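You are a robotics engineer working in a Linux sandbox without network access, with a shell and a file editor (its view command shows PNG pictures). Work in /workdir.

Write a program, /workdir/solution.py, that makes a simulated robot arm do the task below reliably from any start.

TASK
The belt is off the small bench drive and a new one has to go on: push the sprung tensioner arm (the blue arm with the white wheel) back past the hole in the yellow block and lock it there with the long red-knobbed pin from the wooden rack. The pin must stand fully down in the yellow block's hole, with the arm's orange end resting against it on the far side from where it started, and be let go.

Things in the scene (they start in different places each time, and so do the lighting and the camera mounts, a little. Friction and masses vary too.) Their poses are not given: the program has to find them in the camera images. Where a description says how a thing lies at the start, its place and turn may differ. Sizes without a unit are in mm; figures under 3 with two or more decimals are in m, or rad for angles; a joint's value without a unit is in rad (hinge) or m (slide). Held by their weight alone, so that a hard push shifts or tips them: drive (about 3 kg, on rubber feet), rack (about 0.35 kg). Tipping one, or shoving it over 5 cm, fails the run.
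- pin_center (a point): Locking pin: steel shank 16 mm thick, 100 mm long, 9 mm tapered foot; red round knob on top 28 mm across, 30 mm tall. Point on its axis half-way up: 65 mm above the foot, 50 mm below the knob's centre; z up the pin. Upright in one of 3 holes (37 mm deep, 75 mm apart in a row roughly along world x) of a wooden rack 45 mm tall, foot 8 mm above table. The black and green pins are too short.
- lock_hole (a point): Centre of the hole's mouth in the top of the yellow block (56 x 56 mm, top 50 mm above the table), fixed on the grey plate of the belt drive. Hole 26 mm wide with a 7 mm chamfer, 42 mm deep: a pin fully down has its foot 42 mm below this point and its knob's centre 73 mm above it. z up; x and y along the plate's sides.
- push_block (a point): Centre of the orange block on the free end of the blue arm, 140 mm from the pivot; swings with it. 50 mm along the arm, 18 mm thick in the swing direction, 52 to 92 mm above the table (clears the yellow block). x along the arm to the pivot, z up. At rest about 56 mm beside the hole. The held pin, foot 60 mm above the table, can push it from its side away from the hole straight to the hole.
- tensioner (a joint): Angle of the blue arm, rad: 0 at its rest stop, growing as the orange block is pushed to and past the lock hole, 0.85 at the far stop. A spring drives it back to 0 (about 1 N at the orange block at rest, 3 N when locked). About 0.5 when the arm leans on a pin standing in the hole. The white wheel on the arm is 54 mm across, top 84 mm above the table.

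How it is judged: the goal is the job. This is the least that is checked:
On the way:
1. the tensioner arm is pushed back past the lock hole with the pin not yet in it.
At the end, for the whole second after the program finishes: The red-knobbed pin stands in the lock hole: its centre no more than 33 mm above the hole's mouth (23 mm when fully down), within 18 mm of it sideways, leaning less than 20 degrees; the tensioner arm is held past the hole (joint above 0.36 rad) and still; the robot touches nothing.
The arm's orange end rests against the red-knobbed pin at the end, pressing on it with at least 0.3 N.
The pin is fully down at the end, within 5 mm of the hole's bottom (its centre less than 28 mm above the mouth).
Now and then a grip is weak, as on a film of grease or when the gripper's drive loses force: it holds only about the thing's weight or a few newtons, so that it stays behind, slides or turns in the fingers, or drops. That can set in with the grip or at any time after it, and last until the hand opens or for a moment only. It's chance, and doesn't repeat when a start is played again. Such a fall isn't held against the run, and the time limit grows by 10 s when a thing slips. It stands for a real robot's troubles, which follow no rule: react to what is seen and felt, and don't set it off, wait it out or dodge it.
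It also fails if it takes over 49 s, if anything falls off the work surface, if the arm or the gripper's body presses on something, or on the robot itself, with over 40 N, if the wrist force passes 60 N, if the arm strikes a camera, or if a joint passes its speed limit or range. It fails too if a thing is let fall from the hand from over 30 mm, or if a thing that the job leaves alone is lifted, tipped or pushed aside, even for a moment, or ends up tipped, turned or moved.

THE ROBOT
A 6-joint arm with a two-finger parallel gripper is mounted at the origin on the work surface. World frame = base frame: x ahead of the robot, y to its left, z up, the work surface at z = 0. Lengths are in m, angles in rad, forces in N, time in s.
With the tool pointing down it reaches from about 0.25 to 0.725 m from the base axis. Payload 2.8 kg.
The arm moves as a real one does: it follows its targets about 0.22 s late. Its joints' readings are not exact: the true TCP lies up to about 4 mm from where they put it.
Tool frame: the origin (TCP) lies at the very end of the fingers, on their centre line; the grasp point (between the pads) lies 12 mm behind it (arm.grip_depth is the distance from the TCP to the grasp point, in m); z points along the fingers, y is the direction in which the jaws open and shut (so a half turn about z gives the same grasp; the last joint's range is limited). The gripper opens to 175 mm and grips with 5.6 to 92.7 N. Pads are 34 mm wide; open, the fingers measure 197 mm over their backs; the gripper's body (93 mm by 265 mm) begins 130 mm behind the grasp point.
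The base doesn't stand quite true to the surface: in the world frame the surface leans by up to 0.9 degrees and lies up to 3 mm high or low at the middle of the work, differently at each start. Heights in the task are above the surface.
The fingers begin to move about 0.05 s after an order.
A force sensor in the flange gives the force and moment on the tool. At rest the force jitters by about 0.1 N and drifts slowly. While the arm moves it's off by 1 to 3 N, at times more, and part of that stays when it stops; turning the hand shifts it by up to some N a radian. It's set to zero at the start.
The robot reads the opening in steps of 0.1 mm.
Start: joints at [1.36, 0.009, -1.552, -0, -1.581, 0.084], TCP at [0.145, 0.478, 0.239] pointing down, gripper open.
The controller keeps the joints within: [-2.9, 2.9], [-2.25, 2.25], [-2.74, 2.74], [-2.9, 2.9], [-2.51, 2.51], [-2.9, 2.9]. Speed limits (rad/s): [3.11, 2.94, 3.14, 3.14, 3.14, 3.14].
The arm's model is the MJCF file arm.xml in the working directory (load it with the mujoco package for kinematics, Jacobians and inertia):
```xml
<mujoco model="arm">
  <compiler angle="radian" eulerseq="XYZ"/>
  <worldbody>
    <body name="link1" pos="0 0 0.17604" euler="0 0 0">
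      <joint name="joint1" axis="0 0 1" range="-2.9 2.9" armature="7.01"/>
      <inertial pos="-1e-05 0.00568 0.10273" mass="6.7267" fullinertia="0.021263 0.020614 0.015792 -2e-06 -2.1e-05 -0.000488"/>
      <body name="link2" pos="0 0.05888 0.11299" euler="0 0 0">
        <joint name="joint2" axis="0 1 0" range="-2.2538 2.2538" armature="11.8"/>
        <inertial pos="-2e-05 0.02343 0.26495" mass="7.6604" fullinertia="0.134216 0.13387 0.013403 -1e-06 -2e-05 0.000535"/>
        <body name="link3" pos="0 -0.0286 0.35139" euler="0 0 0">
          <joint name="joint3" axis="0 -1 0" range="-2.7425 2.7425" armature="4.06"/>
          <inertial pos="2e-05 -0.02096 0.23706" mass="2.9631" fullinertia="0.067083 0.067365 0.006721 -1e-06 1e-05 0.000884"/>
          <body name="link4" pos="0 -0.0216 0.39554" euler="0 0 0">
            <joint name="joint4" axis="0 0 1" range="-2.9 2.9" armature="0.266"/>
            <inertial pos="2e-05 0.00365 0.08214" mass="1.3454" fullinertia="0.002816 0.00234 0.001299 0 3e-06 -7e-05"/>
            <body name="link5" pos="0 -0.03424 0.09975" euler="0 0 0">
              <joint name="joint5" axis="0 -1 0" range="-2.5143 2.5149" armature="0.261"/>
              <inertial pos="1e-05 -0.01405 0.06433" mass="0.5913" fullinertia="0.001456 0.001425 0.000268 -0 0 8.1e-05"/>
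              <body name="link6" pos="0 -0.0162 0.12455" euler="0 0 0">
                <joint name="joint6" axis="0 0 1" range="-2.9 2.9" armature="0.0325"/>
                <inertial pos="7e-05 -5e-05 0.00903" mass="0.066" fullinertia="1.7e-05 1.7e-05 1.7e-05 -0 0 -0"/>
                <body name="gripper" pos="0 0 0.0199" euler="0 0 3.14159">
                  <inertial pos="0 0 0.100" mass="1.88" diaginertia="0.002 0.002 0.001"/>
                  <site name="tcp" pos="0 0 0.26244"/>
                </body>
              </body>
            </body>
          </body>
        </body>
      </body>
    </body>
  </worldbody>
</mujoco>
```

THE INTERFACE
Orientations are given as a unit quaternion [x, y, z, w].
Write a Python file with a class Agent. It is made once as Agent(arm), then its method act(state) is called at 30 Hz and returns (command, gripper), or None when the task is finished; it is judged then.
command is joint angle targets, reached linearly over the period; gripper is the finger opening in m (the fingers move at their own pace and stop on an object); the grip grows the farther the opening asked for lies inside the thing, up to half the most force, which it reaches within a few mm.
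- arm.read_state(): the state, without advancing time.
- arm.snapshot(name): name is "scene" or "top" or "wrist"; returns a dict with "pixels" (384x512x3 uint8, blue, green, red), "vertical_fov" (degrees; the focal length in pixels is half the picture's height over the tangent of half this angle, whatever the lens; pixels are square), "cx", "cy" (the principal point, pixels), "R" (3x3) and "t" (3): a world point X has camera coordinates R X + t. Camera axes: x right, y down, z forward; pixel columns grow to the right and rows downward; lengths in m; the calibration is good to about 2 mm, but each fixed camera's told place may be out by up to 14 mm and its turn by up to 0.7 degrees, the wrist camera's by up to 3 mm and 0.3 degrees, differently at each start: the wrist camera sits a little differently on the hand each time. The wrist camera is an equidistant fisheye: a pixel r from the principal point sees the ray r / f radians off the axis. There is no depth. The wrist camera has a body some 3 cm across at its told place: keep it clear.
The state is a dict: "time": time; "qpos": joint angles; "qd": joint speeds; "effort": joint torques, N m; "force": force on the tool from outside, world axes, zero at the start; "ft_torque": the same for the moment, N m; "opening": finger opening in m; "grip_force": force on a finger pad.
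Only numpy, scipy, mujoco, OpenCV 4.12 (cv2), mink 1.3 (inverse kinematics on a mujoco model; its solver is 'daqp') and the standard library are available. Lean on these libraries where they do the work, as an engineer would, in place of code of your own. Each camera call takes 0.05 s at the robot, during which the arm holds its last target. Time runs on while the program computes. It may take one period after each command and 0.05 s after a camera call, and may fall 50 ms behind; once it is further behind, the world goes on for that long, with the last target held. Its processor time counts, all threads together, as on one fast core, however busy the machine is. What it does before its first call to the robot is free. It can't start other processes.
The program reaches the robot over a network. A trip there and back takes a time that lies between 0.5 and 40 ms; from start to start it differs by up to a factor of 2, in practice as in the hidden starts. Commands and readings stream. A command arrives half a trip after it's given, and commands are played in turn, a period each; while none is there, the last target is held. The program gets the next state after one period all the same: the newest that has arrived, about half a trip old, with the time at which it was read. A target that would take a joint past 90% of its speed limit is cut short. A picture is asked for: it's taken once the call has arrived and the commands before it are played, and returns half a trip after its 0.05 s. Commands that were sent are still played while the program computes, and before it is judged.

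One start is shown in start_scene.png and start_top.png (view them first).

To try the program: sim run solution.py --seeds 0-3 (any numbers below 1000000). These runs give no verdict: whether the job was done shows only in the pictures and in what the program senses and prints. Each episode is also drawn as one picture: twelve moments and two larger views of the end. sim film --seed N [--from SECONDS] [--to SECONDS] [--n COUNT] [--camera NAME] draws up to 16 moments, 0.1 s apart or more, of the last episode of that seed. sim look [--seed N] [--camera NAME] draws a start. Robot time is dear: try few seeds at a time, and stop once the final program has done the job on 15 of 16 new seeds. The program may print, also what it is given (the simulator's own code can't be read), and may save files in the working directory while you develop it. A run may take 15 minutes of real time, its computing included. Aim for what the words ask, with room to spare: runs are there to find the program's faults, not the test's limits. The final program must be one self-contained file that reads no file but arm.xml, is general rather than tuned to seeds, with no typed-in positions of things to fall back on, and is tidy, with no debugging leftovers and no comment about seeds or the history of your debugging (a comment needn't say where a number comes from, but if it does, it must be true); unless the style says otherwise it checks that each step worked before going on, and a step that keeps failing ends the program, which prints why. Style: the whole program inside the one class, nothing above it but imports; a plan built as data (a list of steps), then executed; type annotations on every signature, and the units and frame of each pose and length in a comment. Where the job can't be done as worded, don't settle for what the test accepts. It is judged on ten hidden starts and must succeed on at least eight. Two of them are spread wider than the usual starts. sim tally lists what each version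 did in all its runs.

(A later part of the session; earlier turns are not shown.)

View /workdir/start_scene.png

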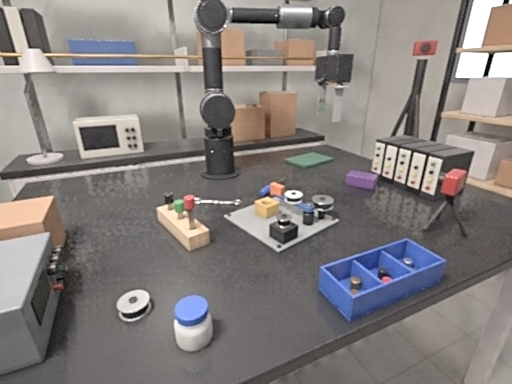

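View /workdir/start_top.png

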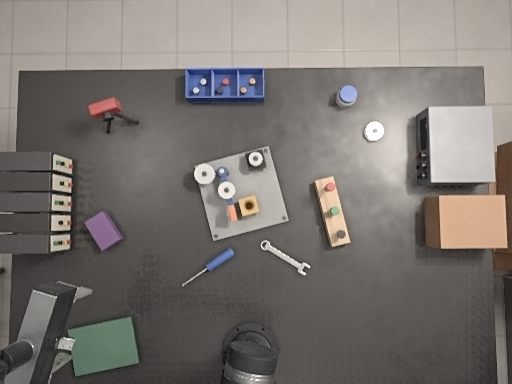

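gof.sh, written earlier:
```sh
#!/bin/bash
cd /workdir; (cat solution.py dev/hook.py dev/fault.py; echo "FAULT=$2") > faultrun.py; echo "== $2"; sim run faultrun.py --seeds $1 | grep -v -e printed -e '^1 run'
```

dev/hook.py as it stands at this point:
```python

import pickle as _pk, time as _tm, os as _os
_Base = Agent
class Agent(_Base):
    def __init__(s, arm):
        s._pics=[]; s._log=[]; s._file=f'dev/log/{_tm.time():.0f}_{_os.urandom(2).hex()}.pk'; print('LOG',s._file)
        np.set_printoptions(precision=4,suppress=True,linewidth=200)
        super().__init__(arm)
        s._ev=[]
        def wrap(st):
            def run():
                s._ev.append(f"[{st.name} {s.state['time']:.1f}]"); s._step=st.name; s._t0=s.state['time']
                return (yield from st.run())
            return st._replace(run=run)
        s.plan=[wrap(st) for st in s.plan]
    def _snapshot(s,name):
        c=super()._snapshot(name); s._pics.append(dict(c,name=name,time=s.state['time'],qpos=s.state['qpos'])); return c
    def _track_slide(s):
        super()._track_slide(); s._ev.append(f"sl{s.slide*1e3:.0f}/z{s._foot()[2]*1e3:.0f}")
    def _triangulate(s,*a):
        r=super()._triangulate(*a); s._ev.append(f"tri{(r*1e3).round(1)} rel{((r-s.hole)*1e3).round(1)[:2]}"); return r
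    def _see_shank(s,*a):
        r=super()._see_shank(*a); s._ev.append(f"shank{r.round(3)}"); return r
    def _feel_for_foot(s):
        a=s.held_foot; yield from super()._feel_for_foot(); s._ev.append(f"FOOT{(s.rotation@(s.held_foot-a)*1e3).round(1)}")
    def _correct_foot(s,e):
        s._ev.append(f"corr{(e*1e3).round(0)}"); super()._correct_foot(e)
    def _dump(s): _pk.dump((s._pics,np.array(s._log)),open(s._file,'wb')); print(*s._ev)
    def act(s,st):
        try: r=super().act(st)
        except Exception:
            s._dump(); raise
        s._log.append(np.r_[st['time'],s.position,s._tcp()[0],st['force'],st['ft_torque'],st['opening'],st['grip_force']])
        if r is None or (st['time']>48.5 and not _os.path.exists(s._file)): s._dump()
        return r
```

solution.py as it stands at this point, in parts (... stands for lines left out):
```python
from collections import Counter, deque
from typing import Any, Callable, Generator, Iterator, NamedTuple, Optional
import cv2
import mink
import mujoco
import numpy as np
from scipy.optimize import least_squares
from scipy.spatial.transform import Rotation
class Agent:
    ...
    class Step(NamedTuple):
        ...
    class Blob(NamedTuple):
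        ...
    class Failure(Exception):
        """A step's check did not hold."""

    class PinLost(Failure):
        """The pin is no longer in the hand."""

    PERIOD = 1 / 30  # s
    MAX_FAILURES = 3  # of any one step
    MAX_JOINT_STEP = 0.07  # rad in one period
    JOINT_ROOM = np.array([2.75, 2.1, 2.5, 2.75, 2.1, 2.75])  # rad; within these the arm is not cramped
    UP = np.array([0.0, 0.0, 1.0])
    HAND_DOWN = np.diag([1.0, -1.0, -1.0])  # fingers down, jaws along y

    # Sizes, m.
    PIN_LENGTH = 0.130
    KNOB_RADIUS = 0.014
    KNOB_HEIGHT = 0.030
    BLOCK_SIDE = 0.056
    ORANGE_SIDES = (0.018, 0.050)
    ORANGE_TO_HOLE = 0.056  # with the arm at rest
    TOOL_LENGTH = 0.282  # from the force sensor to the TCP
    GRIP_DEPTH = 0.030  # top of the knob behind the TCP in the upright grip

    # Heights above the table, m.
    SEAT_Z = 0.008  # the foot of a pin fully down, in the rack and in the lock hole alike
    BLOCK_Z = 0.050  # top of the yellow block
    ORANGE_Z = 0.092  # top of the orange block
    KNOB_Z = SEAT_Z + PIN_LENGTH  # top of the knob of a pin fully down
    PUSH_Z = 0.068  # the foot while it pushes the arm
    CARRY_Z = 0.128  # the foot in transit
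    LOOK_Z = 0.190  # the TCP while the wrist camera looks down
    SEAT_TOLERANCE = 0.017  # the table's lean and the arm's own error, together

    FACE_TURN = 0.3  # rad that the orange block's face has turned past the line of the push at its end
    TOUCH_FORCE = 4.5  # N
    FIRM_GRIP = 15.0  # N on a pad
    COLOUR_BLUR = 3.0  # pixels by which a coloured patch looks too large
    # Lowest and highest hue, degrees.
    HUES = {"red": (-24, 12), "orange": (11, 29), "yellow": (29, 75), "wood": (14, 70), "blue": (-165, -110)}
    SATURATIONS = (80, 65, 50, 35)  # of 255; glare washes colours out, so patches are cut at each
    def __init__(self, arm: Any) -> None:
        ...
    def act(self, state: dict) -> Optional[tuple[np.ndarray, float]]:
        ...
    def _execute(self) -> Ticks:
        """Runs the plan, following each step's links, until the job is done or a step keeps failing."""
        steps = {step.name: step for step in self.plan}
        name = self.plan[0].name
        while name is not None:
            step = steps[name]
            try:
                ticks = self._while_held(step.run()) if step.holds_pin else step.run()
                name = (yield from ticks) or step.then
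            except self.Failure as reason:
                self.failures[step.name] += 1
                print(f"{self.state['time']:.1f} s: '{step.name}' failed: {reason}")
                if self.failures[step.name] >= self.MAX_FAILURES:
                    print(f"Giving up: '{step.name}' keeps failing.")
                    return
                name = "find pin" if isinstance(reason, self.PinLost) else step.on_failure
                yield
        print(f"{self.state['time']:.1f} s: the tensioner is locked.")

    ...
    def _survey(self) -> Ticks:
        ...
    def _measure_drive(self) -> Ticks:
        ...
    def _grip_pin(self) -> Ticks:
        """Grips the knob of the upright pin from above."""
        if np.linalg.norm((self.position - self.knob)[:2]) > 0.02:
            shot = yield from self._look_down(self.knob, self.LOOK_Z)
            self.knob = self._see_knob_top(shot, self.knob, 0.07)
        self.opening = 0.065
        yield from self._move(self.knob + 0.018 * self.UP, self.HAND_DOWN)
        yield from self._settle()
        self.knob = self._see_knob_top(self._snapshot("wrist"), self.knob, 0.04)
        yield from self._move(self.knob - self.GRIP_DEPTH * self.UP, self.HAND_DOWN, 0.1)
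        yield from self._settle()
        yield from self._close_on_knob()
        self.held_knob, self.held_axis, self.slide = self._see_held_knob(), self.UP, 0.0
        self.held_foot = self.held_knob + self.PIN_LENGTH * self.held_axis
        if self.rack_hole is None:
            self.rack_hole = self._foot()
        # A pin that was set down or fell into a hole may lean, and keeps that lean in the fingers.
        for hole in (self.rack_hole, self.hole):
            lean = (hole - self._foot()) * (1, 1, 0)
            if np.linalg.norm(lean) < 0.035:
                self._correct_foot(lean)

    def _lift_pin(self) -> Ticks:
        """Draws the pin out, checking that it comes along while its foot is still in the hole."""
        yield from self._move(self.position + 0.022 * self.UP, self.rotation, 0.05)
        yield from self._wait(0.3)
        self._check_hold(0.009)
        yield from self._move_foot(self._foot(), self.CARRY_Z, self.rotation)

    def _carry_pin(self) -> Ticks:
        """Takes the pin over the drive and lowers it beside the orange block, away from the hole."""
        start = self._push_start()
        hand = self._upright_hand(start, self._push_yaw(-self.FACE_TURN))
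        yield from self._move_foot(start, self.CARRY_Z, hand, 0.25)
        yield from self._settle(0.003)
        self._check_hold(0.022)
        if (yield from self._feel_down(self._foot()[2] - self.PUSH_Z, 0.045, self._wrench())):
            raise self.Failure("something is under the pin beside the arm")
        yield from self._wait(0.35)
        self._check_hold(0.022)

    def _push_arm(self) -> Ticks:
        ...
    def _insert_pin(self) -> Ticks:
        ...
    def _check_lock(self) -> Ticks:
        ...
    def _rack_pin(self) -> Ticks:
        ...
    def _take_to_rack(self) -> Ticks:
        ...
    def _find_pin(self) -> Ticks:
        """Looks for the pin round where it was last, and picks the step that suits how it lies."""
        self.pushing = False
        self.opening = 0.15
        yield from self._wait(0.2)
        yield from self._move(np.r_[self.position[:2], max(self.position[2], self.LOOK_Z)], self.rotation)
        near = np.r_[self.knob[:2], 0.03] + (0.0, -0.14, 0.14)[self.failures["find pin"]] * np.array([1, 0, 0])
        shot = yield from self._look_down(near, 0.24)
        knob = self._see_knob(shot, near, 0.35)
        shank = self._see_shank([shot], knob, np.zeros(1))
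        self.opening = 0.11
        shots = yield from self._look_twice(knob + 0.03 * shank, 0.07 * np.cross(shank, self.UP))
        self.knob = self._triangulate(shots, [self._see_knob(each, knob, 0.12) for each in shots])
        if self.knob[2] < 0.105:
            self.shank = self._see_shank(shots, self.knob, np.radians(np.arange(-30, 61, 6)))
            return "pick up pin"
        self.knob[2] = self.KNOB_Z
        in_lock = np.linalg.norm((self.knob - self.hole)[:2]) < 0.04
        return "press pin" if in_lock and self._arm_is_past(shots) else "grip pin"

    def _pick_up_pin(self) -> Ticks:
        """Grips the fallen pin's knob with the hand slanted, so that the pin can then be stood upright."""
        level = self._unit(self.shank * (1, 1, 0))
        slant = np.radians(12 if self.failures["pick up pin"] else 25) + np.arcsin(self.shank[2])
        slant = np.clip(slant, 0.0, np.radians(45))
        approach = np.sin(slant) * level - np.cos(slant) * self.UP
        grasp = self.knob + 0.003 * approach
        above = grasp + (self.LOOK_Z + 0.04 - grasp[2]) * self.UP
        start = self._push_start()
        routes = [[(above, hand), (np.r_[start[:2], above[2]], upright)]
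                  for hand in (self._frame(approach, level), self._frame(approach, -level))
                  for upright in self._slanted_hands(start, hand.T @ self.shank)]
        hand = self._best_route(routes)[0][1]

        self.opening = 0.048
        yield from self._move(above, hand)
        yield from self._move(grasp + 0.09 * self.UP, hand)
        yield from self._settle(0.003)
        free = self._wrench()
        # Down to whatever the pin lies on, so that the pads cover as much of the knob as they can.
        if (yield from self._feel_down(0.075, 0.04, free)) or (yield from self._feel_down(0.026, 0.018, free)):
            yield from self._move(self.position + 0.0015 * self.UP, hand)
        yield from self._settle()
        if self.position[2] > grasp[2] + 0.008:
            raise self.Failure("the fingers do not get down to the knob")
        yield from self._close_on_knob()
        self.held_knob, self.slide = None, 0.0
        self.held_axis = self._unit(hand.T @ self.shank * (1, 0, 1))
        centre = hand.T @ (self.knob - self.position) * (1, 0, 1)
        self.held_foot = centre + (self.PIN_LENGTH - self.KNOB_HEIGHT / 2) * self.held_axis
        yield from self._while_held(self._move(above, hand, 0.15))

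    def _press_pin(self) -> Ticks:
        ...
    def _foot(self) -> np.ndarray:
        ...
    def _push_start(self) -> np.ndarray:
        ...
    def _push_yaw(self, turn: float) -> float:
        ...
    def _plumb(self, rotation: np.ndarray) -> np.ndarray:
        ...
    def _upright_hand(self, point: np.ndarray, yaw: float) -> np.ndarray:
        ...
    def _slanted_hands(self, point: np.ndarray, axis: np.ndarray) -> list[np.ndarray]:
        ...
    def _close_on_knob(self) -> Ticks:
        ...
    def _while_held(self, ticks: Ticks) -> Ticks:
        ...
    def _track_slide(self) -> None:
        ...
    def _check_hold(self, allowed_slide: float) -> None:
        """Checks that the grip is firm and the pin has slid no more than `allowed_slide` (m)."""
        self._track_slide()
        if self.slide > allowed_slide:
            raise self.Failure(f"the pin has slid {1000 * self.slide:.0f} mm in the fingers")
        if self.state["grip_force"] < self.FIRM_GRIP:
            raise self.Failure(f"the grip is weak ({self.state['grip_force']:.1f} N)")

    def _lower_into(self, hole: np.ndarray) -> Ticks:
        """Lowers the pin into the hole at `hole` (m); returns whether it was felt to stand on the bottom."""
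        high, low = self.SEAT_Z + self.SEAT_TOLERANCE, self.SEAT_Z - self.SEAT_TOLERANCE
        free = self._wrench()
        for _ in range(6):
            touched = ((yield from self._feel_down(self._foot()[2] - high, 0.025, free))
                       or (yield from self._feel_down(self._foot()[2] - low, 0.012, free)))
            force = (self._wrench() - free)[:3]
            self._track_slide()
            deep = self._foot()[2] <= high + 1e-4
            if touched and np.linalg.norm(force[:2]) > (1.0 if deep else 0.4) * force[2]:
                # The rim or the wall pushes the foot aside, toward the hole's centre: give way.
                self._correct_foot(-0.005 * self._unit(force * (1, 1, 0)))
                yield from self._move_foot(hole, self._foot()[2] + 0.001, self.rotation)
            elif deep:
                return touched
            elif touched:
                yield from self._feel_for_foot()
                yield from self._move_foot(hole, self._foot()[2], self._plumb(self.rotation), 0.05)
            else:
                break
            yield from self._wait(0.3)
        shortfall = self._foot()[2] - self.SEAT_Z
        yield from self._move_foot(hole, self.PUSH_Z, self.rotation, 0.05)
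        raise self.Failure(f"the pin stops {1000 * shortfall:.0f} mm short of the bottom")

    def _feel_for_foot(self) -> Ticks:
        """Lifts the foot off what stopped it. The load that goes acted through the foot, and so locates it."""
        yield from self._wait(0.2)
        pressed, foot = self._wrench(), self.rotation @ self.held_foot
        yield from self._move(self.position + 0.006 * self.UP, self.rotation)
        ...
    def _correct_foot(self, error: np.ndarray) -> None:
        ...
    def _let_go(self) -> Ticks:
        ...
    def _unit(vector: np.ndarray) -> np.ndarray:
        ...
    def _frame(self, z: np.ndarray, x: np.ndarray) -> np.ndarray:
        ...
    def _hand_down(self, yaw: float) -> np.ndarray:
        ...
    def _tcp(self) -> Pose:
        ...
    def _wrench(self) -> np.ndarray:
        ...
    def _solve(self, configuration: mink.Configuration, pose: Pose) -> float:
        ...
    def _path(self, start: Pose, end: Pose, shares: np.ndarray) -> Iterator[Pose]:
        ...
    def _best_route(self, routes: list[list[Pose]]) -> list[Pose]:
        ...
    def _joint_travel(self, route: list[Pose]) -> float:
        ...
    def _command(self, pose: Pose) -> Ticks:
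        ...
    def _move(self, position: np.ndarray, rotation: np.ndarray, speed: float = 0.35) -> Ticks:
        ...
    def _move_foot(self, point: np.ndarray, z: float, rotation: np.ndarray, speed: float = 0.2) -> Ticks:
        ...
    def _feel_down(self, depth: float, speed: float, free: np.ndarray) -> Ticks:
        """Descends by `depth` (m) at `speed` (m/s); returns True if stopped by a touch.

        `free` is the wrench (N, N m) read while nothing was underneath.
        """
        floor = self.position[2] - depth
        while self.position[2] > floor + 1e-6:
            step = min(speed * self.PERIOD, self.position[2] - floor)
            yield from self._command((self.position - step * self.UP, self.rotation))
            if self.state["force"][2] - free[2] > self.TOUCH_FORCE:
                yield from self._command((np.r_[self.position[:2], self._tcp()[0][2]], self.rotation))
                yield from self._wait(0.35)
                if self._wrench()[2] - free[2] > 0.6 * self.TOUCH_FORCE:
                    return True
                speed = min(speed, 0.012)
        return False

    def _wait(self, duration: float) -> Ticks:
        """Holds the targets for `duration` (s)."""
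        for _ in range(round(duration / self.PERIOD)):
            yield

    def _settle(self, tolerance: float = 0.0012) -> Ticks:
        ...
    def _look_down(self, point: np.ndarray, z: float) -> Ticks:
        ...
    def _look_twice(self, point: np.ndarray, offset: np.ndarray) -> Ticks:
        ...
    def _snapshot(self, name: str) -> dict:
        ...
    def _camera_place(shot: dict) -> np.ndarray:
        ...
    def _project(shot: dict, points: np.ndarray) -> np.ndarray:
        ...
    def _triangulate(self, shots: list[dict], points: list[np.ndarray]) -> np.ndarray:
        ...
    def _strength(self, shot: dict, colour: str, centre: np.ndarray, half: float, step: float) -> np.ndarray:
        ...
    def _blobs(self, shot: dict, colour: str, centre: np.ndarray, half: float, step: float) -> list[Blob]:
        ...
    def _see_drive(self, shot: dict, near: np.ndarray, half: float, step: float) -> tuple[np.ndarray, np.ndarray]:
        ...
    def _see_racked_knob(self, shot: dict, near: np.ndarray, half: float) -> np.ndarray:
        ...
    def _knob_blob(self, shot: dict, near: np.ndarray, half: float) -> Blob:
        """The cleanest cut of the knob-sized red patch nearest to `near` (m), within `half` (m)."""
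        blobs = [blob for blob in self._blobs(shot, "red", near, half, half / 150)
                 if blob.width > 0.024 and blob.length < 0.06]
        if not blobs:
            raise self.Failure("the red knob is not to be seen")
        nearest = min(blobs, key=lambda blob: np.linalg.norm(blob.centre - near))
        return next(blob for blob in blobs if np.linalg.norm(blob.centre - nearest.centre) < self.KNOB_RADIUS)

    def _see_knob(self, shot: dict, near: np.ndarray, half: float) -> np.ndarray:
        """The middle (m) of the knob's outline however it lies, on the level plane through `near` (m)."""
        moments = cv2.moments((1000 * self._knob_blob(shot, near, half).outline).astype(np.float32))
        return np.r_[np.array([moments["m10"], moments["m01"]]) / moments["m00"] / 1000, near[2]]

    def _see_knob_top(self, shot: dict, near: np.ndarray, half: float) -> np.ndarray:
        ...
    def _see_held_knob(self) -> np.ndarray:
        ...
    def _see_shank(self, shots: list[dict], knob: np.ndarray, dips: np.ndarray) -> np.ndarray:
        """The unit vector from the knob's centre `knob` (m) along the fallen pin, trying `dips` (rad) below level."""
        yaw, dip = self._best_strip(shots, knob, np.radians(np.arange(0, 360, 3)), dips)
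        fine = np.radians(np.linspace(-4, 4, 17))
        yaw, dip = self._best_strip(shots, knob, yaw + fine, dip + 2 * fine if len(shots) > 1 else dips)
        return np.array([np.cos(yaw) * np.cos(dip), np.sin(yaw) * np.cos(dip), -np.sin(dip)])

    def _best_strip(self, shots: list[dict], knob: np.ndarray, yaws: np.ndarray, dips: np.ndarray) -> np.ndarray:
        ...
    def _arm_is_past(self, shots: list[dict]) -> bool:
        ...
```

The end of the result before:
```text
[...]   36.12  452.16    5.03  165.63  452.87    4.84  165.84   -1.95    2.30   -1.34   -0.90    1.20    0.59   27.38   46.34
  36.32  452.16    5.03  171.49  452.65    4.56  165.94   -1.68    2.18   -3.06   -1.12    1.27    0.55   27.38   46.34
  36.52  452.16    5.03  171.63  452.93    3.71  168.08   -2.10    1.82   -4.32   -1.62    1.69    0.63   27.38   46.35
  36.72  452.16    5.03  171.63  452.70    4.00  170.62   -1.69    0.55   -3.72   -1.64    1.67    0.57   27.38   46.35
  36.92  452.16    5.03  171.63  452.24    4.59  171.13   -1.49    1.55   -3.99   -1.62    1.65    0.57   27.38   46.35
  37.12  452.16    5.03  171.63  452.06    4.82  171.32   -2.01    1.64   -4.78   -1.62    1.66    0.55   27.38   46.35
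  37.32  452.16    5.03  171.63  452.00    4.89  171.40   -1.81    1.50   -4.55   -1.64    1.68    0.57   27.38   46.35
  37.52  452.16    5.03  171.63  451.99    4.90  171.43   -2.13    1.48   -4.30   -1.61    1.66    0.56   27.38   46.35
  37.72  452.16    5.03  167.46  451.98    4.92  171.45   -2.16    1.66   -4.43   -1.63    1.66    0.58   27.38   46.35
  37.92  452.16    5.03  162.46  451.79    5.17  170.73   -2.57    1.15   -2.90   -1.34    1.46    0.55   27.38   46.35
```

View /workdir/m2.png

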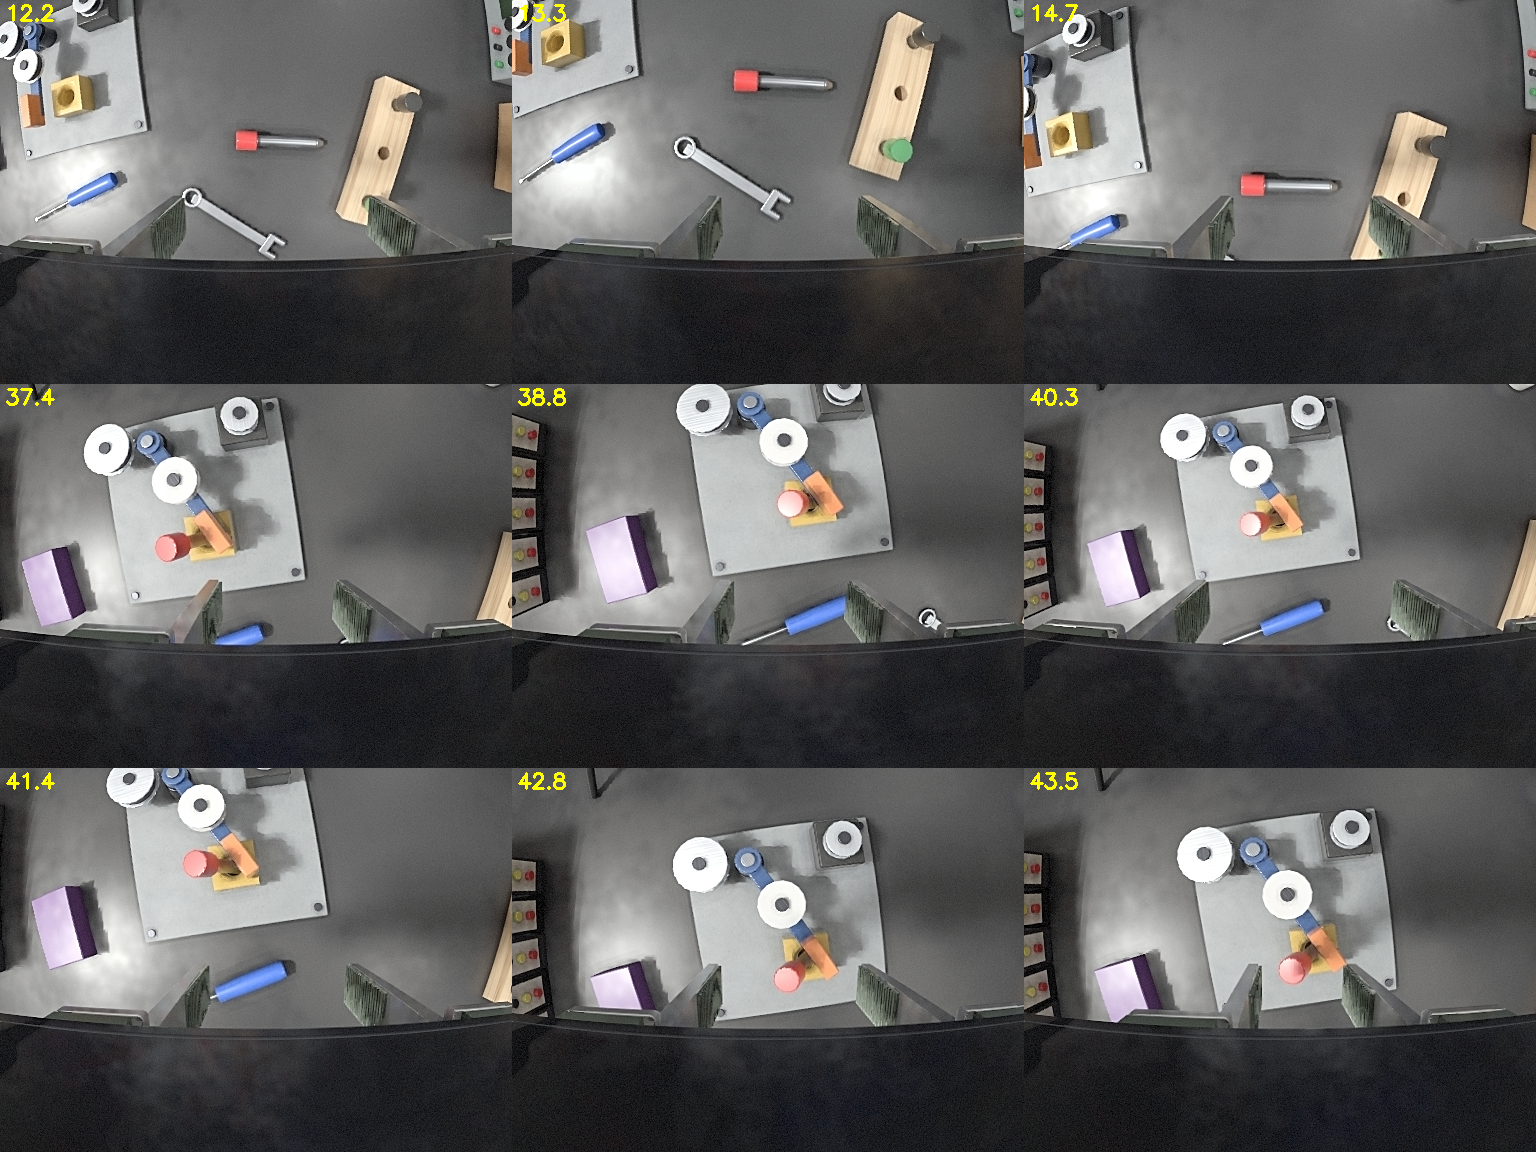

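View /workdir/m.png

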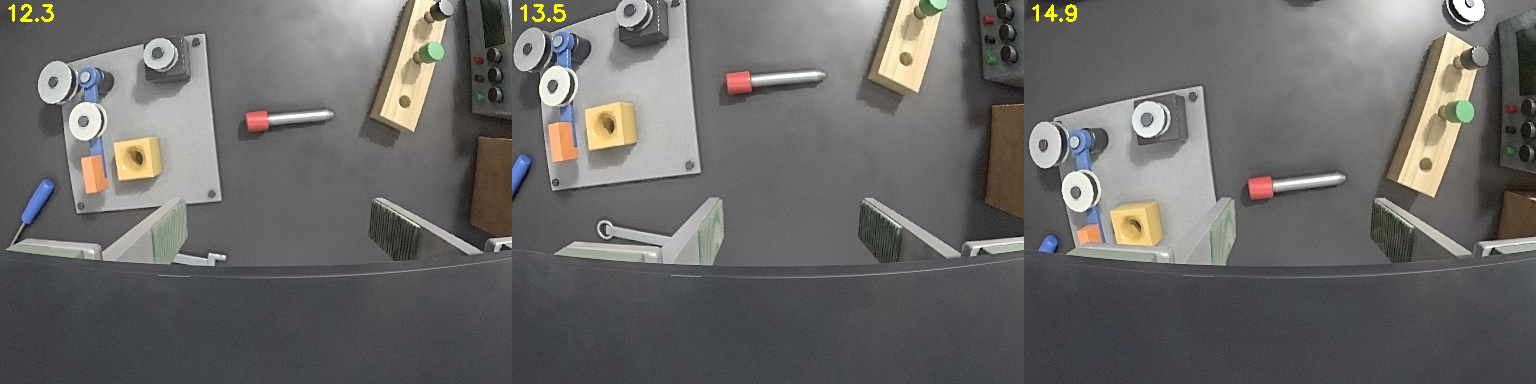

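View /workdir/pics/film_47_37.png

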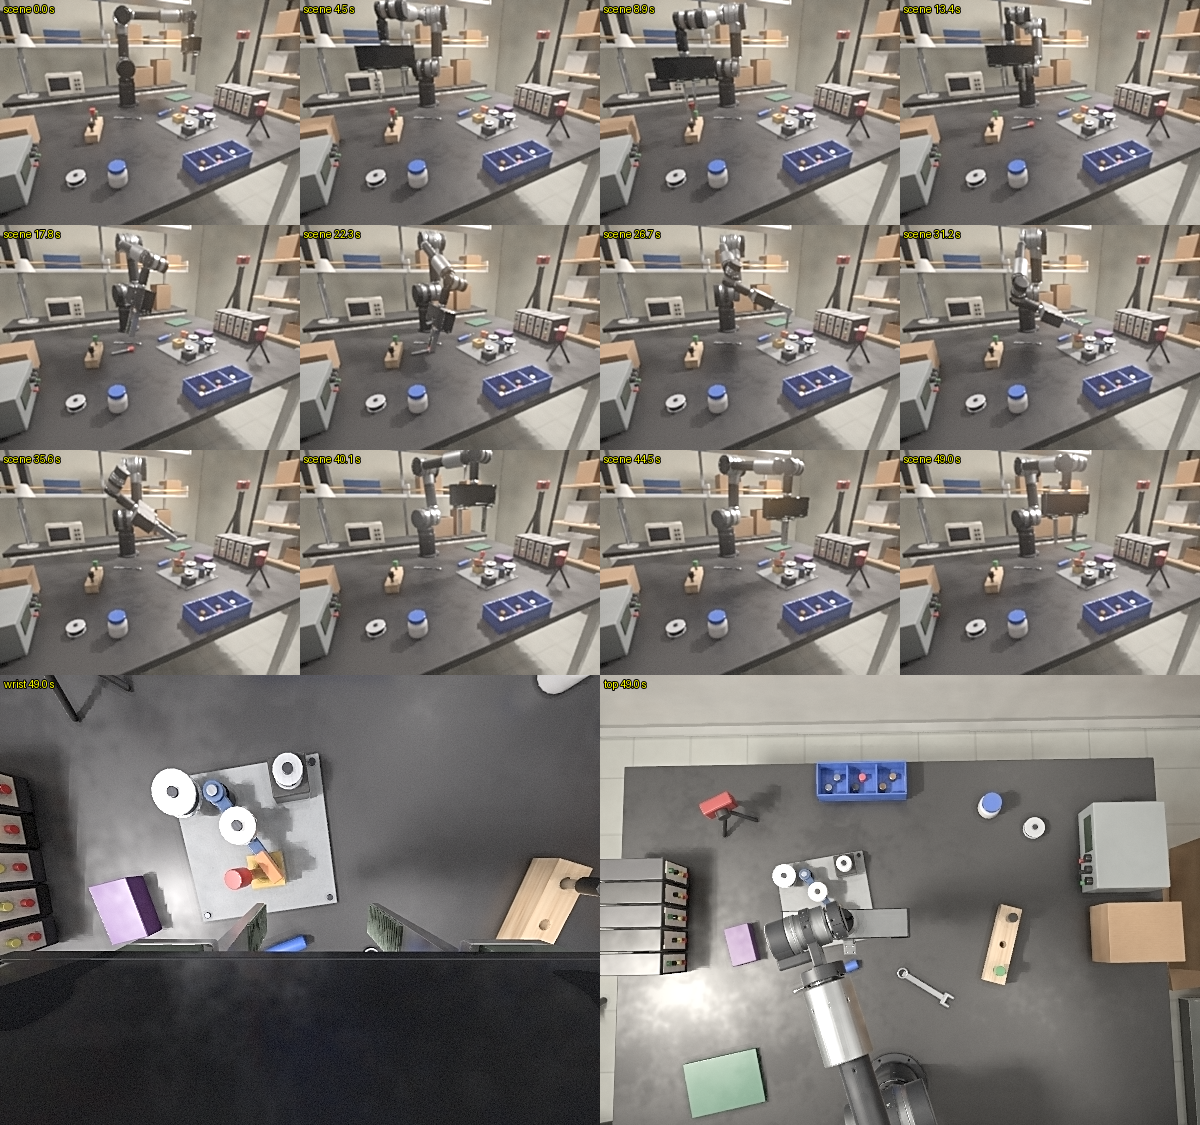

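```bash
cd /workdir; python3 - <<'E'
exec(open('dev/ed.py').read())
between('    def _lower_into(','    def _correct_foot(','''    def _lower_into(self, hole: np.ndarray) -> Ticks:
        """Lowers the pin into the hole at `hole` (m); returns whether it was felt to stand on the bottom."""
        high, low = self.SEAT_Z + self.SEAT_TOLERANCE, self.SEAT_Z - self.SEAT_TOLERANCE
        free = self._wrench()
        for _ in range(6):
            touched = ((yield from self._feel_down(self._foot()[2] - high, 0.025, free))
                       or (yield from self._feel_down(self._foot()[2] - low, 0.012, free)))
            force = (self._wrench() - free)[:3]
            self._track_slide()
            shortfall = self._foot()[2] - self.SEAT_Z
            deep = shortfall < self.SEAT_TOLERANCE + 1e-4
            rubbing = touched and np.linalg.norm(force[:2]) > force[2]
            if deep and not rubbing:
                return touched
            if not touched:
                break
            # Whatever stops a stray foot also pushes it back toward the hole's centre: give way.
            yield from self._move(self.position + 0.003 * self.UP, self.rotation)
            self._correct_foot(-(0.004 if deep else 0.008) * self._unit(force * (1, 1, 0)))
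            hand = self.rotation if deep else self._plumb(self.rotation)
            yield from self._move_foot(hole, self._foot()[2], hand, 0.03)
            yield from self._wait(0.2)
        yield from self._move_foot(hole, self.PUSH_Z, self.rotation, 0.05)
        raise self.Failure(f"the pin stops {1000 * shortfall:.0f} mm short of the bottom")

''')
between('''        floor = self.position[2] - depth''','    def _wait(','''        floor, lag = self.position[2] - depth, self.LAG
        while depth > 0 and lag > 0:
            step = min(speed * self.PERIOD, self.position[2] - floor)
            lag = self.LAG if step > 1e-6 else lag - self.PERIOD
            yield from self._command((self.position - step * self.UP, self.rotation))
            if self.state["force"][2] - free[2] > self.TOUCH_FORCE:
                yield from self._command((np.r_[self.position[:2], self._tcp()[0][2]], self.rotation))
                yield from self._wait(self.LAG)
                if self._wrench()[2] - free[2] > 0.6 * self.TOUCH_FORCE:
                    return True
                speed, lag = min(speed, 0.012), self.LAG
        return False

''')
rep('''    MAX_FAILURES''','''    LAG = 0.33  # s until the arm has followed a target and the readings show it
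    MAX_FAILURES''')
rep('''            raise self.Failure("something is under the pin beside the arm")
        yield from self._wait(0.35)
''','''            raise self.Failure("something is under the pin beside the arm")
''')
rep('self.PUSH_Z, 0.045,','self.PUSH_Z, 0.04,')
rep('''0.022 * self.UP, self.rotation, 0.05)
        yield from self._wait(0.3)''','''0.022 * self.UP, self.rotation, 0.05)
        yield from self._wait(self.LAG)''')
between('''        # Down to whatever''','''        yield from self._close_on_knob()
        self.held_knob, self.slide = None''','''        # Down to whatever the pin lies on, so that the pads cover as much of the knob as they can.
        if (yield from self._feel_down(0.075, 0.032, free)) or (yield from self._feel_down(0.024, 0.013, free)):
            resting = self.position[2] - self.PAD_WIDTH / 2 * np.sin(slant) + self.KNOB_RADIUS
            if abs(resting - self.knob[2]) < 0.008:  # the knob lies on what was touched
                self.knob[2] = resting
            yield from self._move(self.position + 0.0015 * self.UP, hand)
            yield from self._wait(0.15)
        if self.position[2] > self.knob[2] + 0.004:
            raise self.Failure("the fingers do not get down to the knob")
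''')
rep('''    TOOL_LENGTH = 0.282  # from the force sensor to the TCP
''','''    TOOL_LENGTH = 0.27  # from the force sensor to the TCP, roughly
    PAD_WIDTH = 0.034
''')
rep('''    FACE_TURN =''','''    REST_DIP = 0.066  # rad by which the shank of a pin lying on a flat surface slopes down
    FACE_TURN =''')
rep('''dip + 2 * fine if len(shots) > 1 else dips)
''','''dip + 2 * fine if len(shots) > 1 else dips)
        if abs(dip - self.REST_DIP) < 0.14:  # the pictures give the dip only to a few degrees
            dip = (dip + self.REST_DIP) / 2
''')
rep('''shots = yield from self._look_twice(knob + 0.03 * shank, 0.07 * np.cross(shank, self.UP))''','''shots = yield from self._look_twice(knob + 0.03 * shank, 0.075 * np.cross(shank, self.UP))''')
# glare
between('''        blobs = [blob for blob in self._blobs(shot, "red", near''','    def _see_knob(','''        blobs = [blob for blob in self._blobs(shot, "red", near, half, half / 150) if blob.length < 0.06]
        whole = [blob for blob in blobs if blob.width > 0.024]
        blobs = whole or [blob for blob in blobs if blob.length > 0.024]  # glare may leave only a crescent
        if not blobs:
            raise self.Failure("the red knob is not to be seen")
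        nearest = min(blobs, key=lambda blob: np.linalg.norm(blob.centre - near))
        same = [blob for blob in blobs if np.linalg.norm(blob.centre - nearest.centre) < self.KNOB_RADIUS]
        return same[0] if whole else same[-1]

''')
save()
E
python3 - <<'E'
s=open('/workdir/dev/hook.py').read()
i=s.index("    def _feel_for_foot"); j=s.index("    def _correct_foot"); open('/workdir/dev/hook.py','w').write(s[:i]+s[j:])
E
cat > dev/g.py <<'E'
exec(open('dev/c.py').read().split('for f in')[0])
pics,log=pickle.load(open('dev/log/1799219869_85b1.pk','rb'))
for s in pics:
    if s['time']>37:
        near=np.array([.4835,.168,.138])
        print(round(s['time'],1),[(round(b.width*1e3),round(b.length*1e3)) for b in A._blobs(s,'red',near,.07,.07/150)],A._see_knob_top(s,near,.07))
E
python3 dev/g.py; ./gof.sh 37,38 '("carry pin",0.6,0.35,0.032)'; ./gof.sh 19 '("insert pin",0.6,0.35,0.031)'
```

```text
37.4 [(24, 33), (26, 35), (27, 36), (28, 36)] [0.478 0.194 0.138]
38.8 [(10, 20), (15, 27)] [0.473 0.2   0.138]
40.3 [(11, 22), (22, 30)] [0.476 0.197 0.138]
41.4 [(19, 31), (24, 33), (27, 33), (30, 32)] [0.474 0.196 0.138]
42.8 [(12, 20), (21, 32), (25, 33), (28, 32)] [0.479 0.201 0.138]
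43.5 [(16, 24), (19, 31), (23, 33), (27, 34)] [0.478 0.2   0.138]
== ("carry pin",0.6,0.35,0.032)
seed 37: ran (41.77 s, 0.15 s of it while the program computed)
  peaks (forces smoothed over 0.04 s; joint_speed as a share of its limit): {'wrist_N': 29.77, 'joint_speed': 0.51}
    LOG dev/log/1799220149_d35e.pk
    10.4 s: 'carry pin' failed: the pin has left the fingers
    40.4 s: the tensioner is locked.
    [survey 0.0] [measure drive 0.0] [grip pin 2.9] corr[0. 0. 0.] [lift pin 7.6] sl0/z30 [carry pin 9.3] FAULT@9.9 [find pin 10.5] shank[-0.087 -0.996 -0.033] tri[ 412.9 -124.4   16.1] rel[ -70.6 -292.7] shank[-0.096 -0.994 -0.05 ] [pick up pin 14.7] [carry pin 25.0] sl0/z128 sl0/z68 [push arm 28.8] sl0/z68 [insert pin 30.3] sl0/z7 [check lock 36.5] tri[474.7 178.2 126.8] rel[-8.7  9.9]
seed 38: ran (41.36 s, 0.13 s of it while the program computed)
  peaks (forces smoothed over 0.04 s; joint_speed as a share of its limit): {'wrist_N': 14.71, 'joint_speed': 0.52}
    LOG dev/log/1799220149_4781.pk
    10.6 s: 'carry pin' failed: the pin has left the fingers
    40.0 s: the tensioner is locked.
    [survey 0.0] [measure drive 0.0] [grip pin 3.2] corr[0. 0. 0.] [lift pin 7.7] sl0/z30 [carry pin 9.4] FAULT@10.0 [find pin 10.6] shank[ 0.113 -0.993 -0.033] tri[ 498.5 -184.3   22.4] rel[  54.7 -178.3] shank[ 0.113 -0.993 -0.042] [pick up pin 15.0] [carry pin 25.1] sl0/z128 sl0/z68 [push arm 29.0] sl0/z68 [insert pin 30.6] sl0/z11 [check lock 36.4] tri[441.6  -0.  134.7] rel[-2.2  5.9]
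seed 37 drawn, picture: /workdir/pics/film_50_37.png
seed 38 drawn, picture: /workdir/pics/film_50_38.png
2 run
== ("insert pin",0.6,0.35,0.031)
seed 19: ran (27.95 s)
  peaks (forces smoothed over 0.04 s; joint_speed as a share of its limit): {'wrist_N': 23.84, 'joint_speed': 0.47}
    LOG dev/log/1799220247_f80e.pk
    26.5 s: the tensioner is locked.
    [survey 0.0] [measure drive 0.0] [grip pin 3.0] corr[0. 0. 0.] [lift pin 7.9] sl0/z30 [carry pin 9.6] sl0/z128 sl0/z68 [push arm 14.2] sl0/z68 [insert pin 16.0] FAULT@16.6 sl0/z59 corr[ 2.  8. -0.] sl0/z58 corr[ 2.  8. -0.] sl0/z17 [check lock 24.1] tri[432.4 269.1 139. ] rel[-2.5  7.2]
seed 19 drawn, picture: /workdir/pics/film_51_19.png
```

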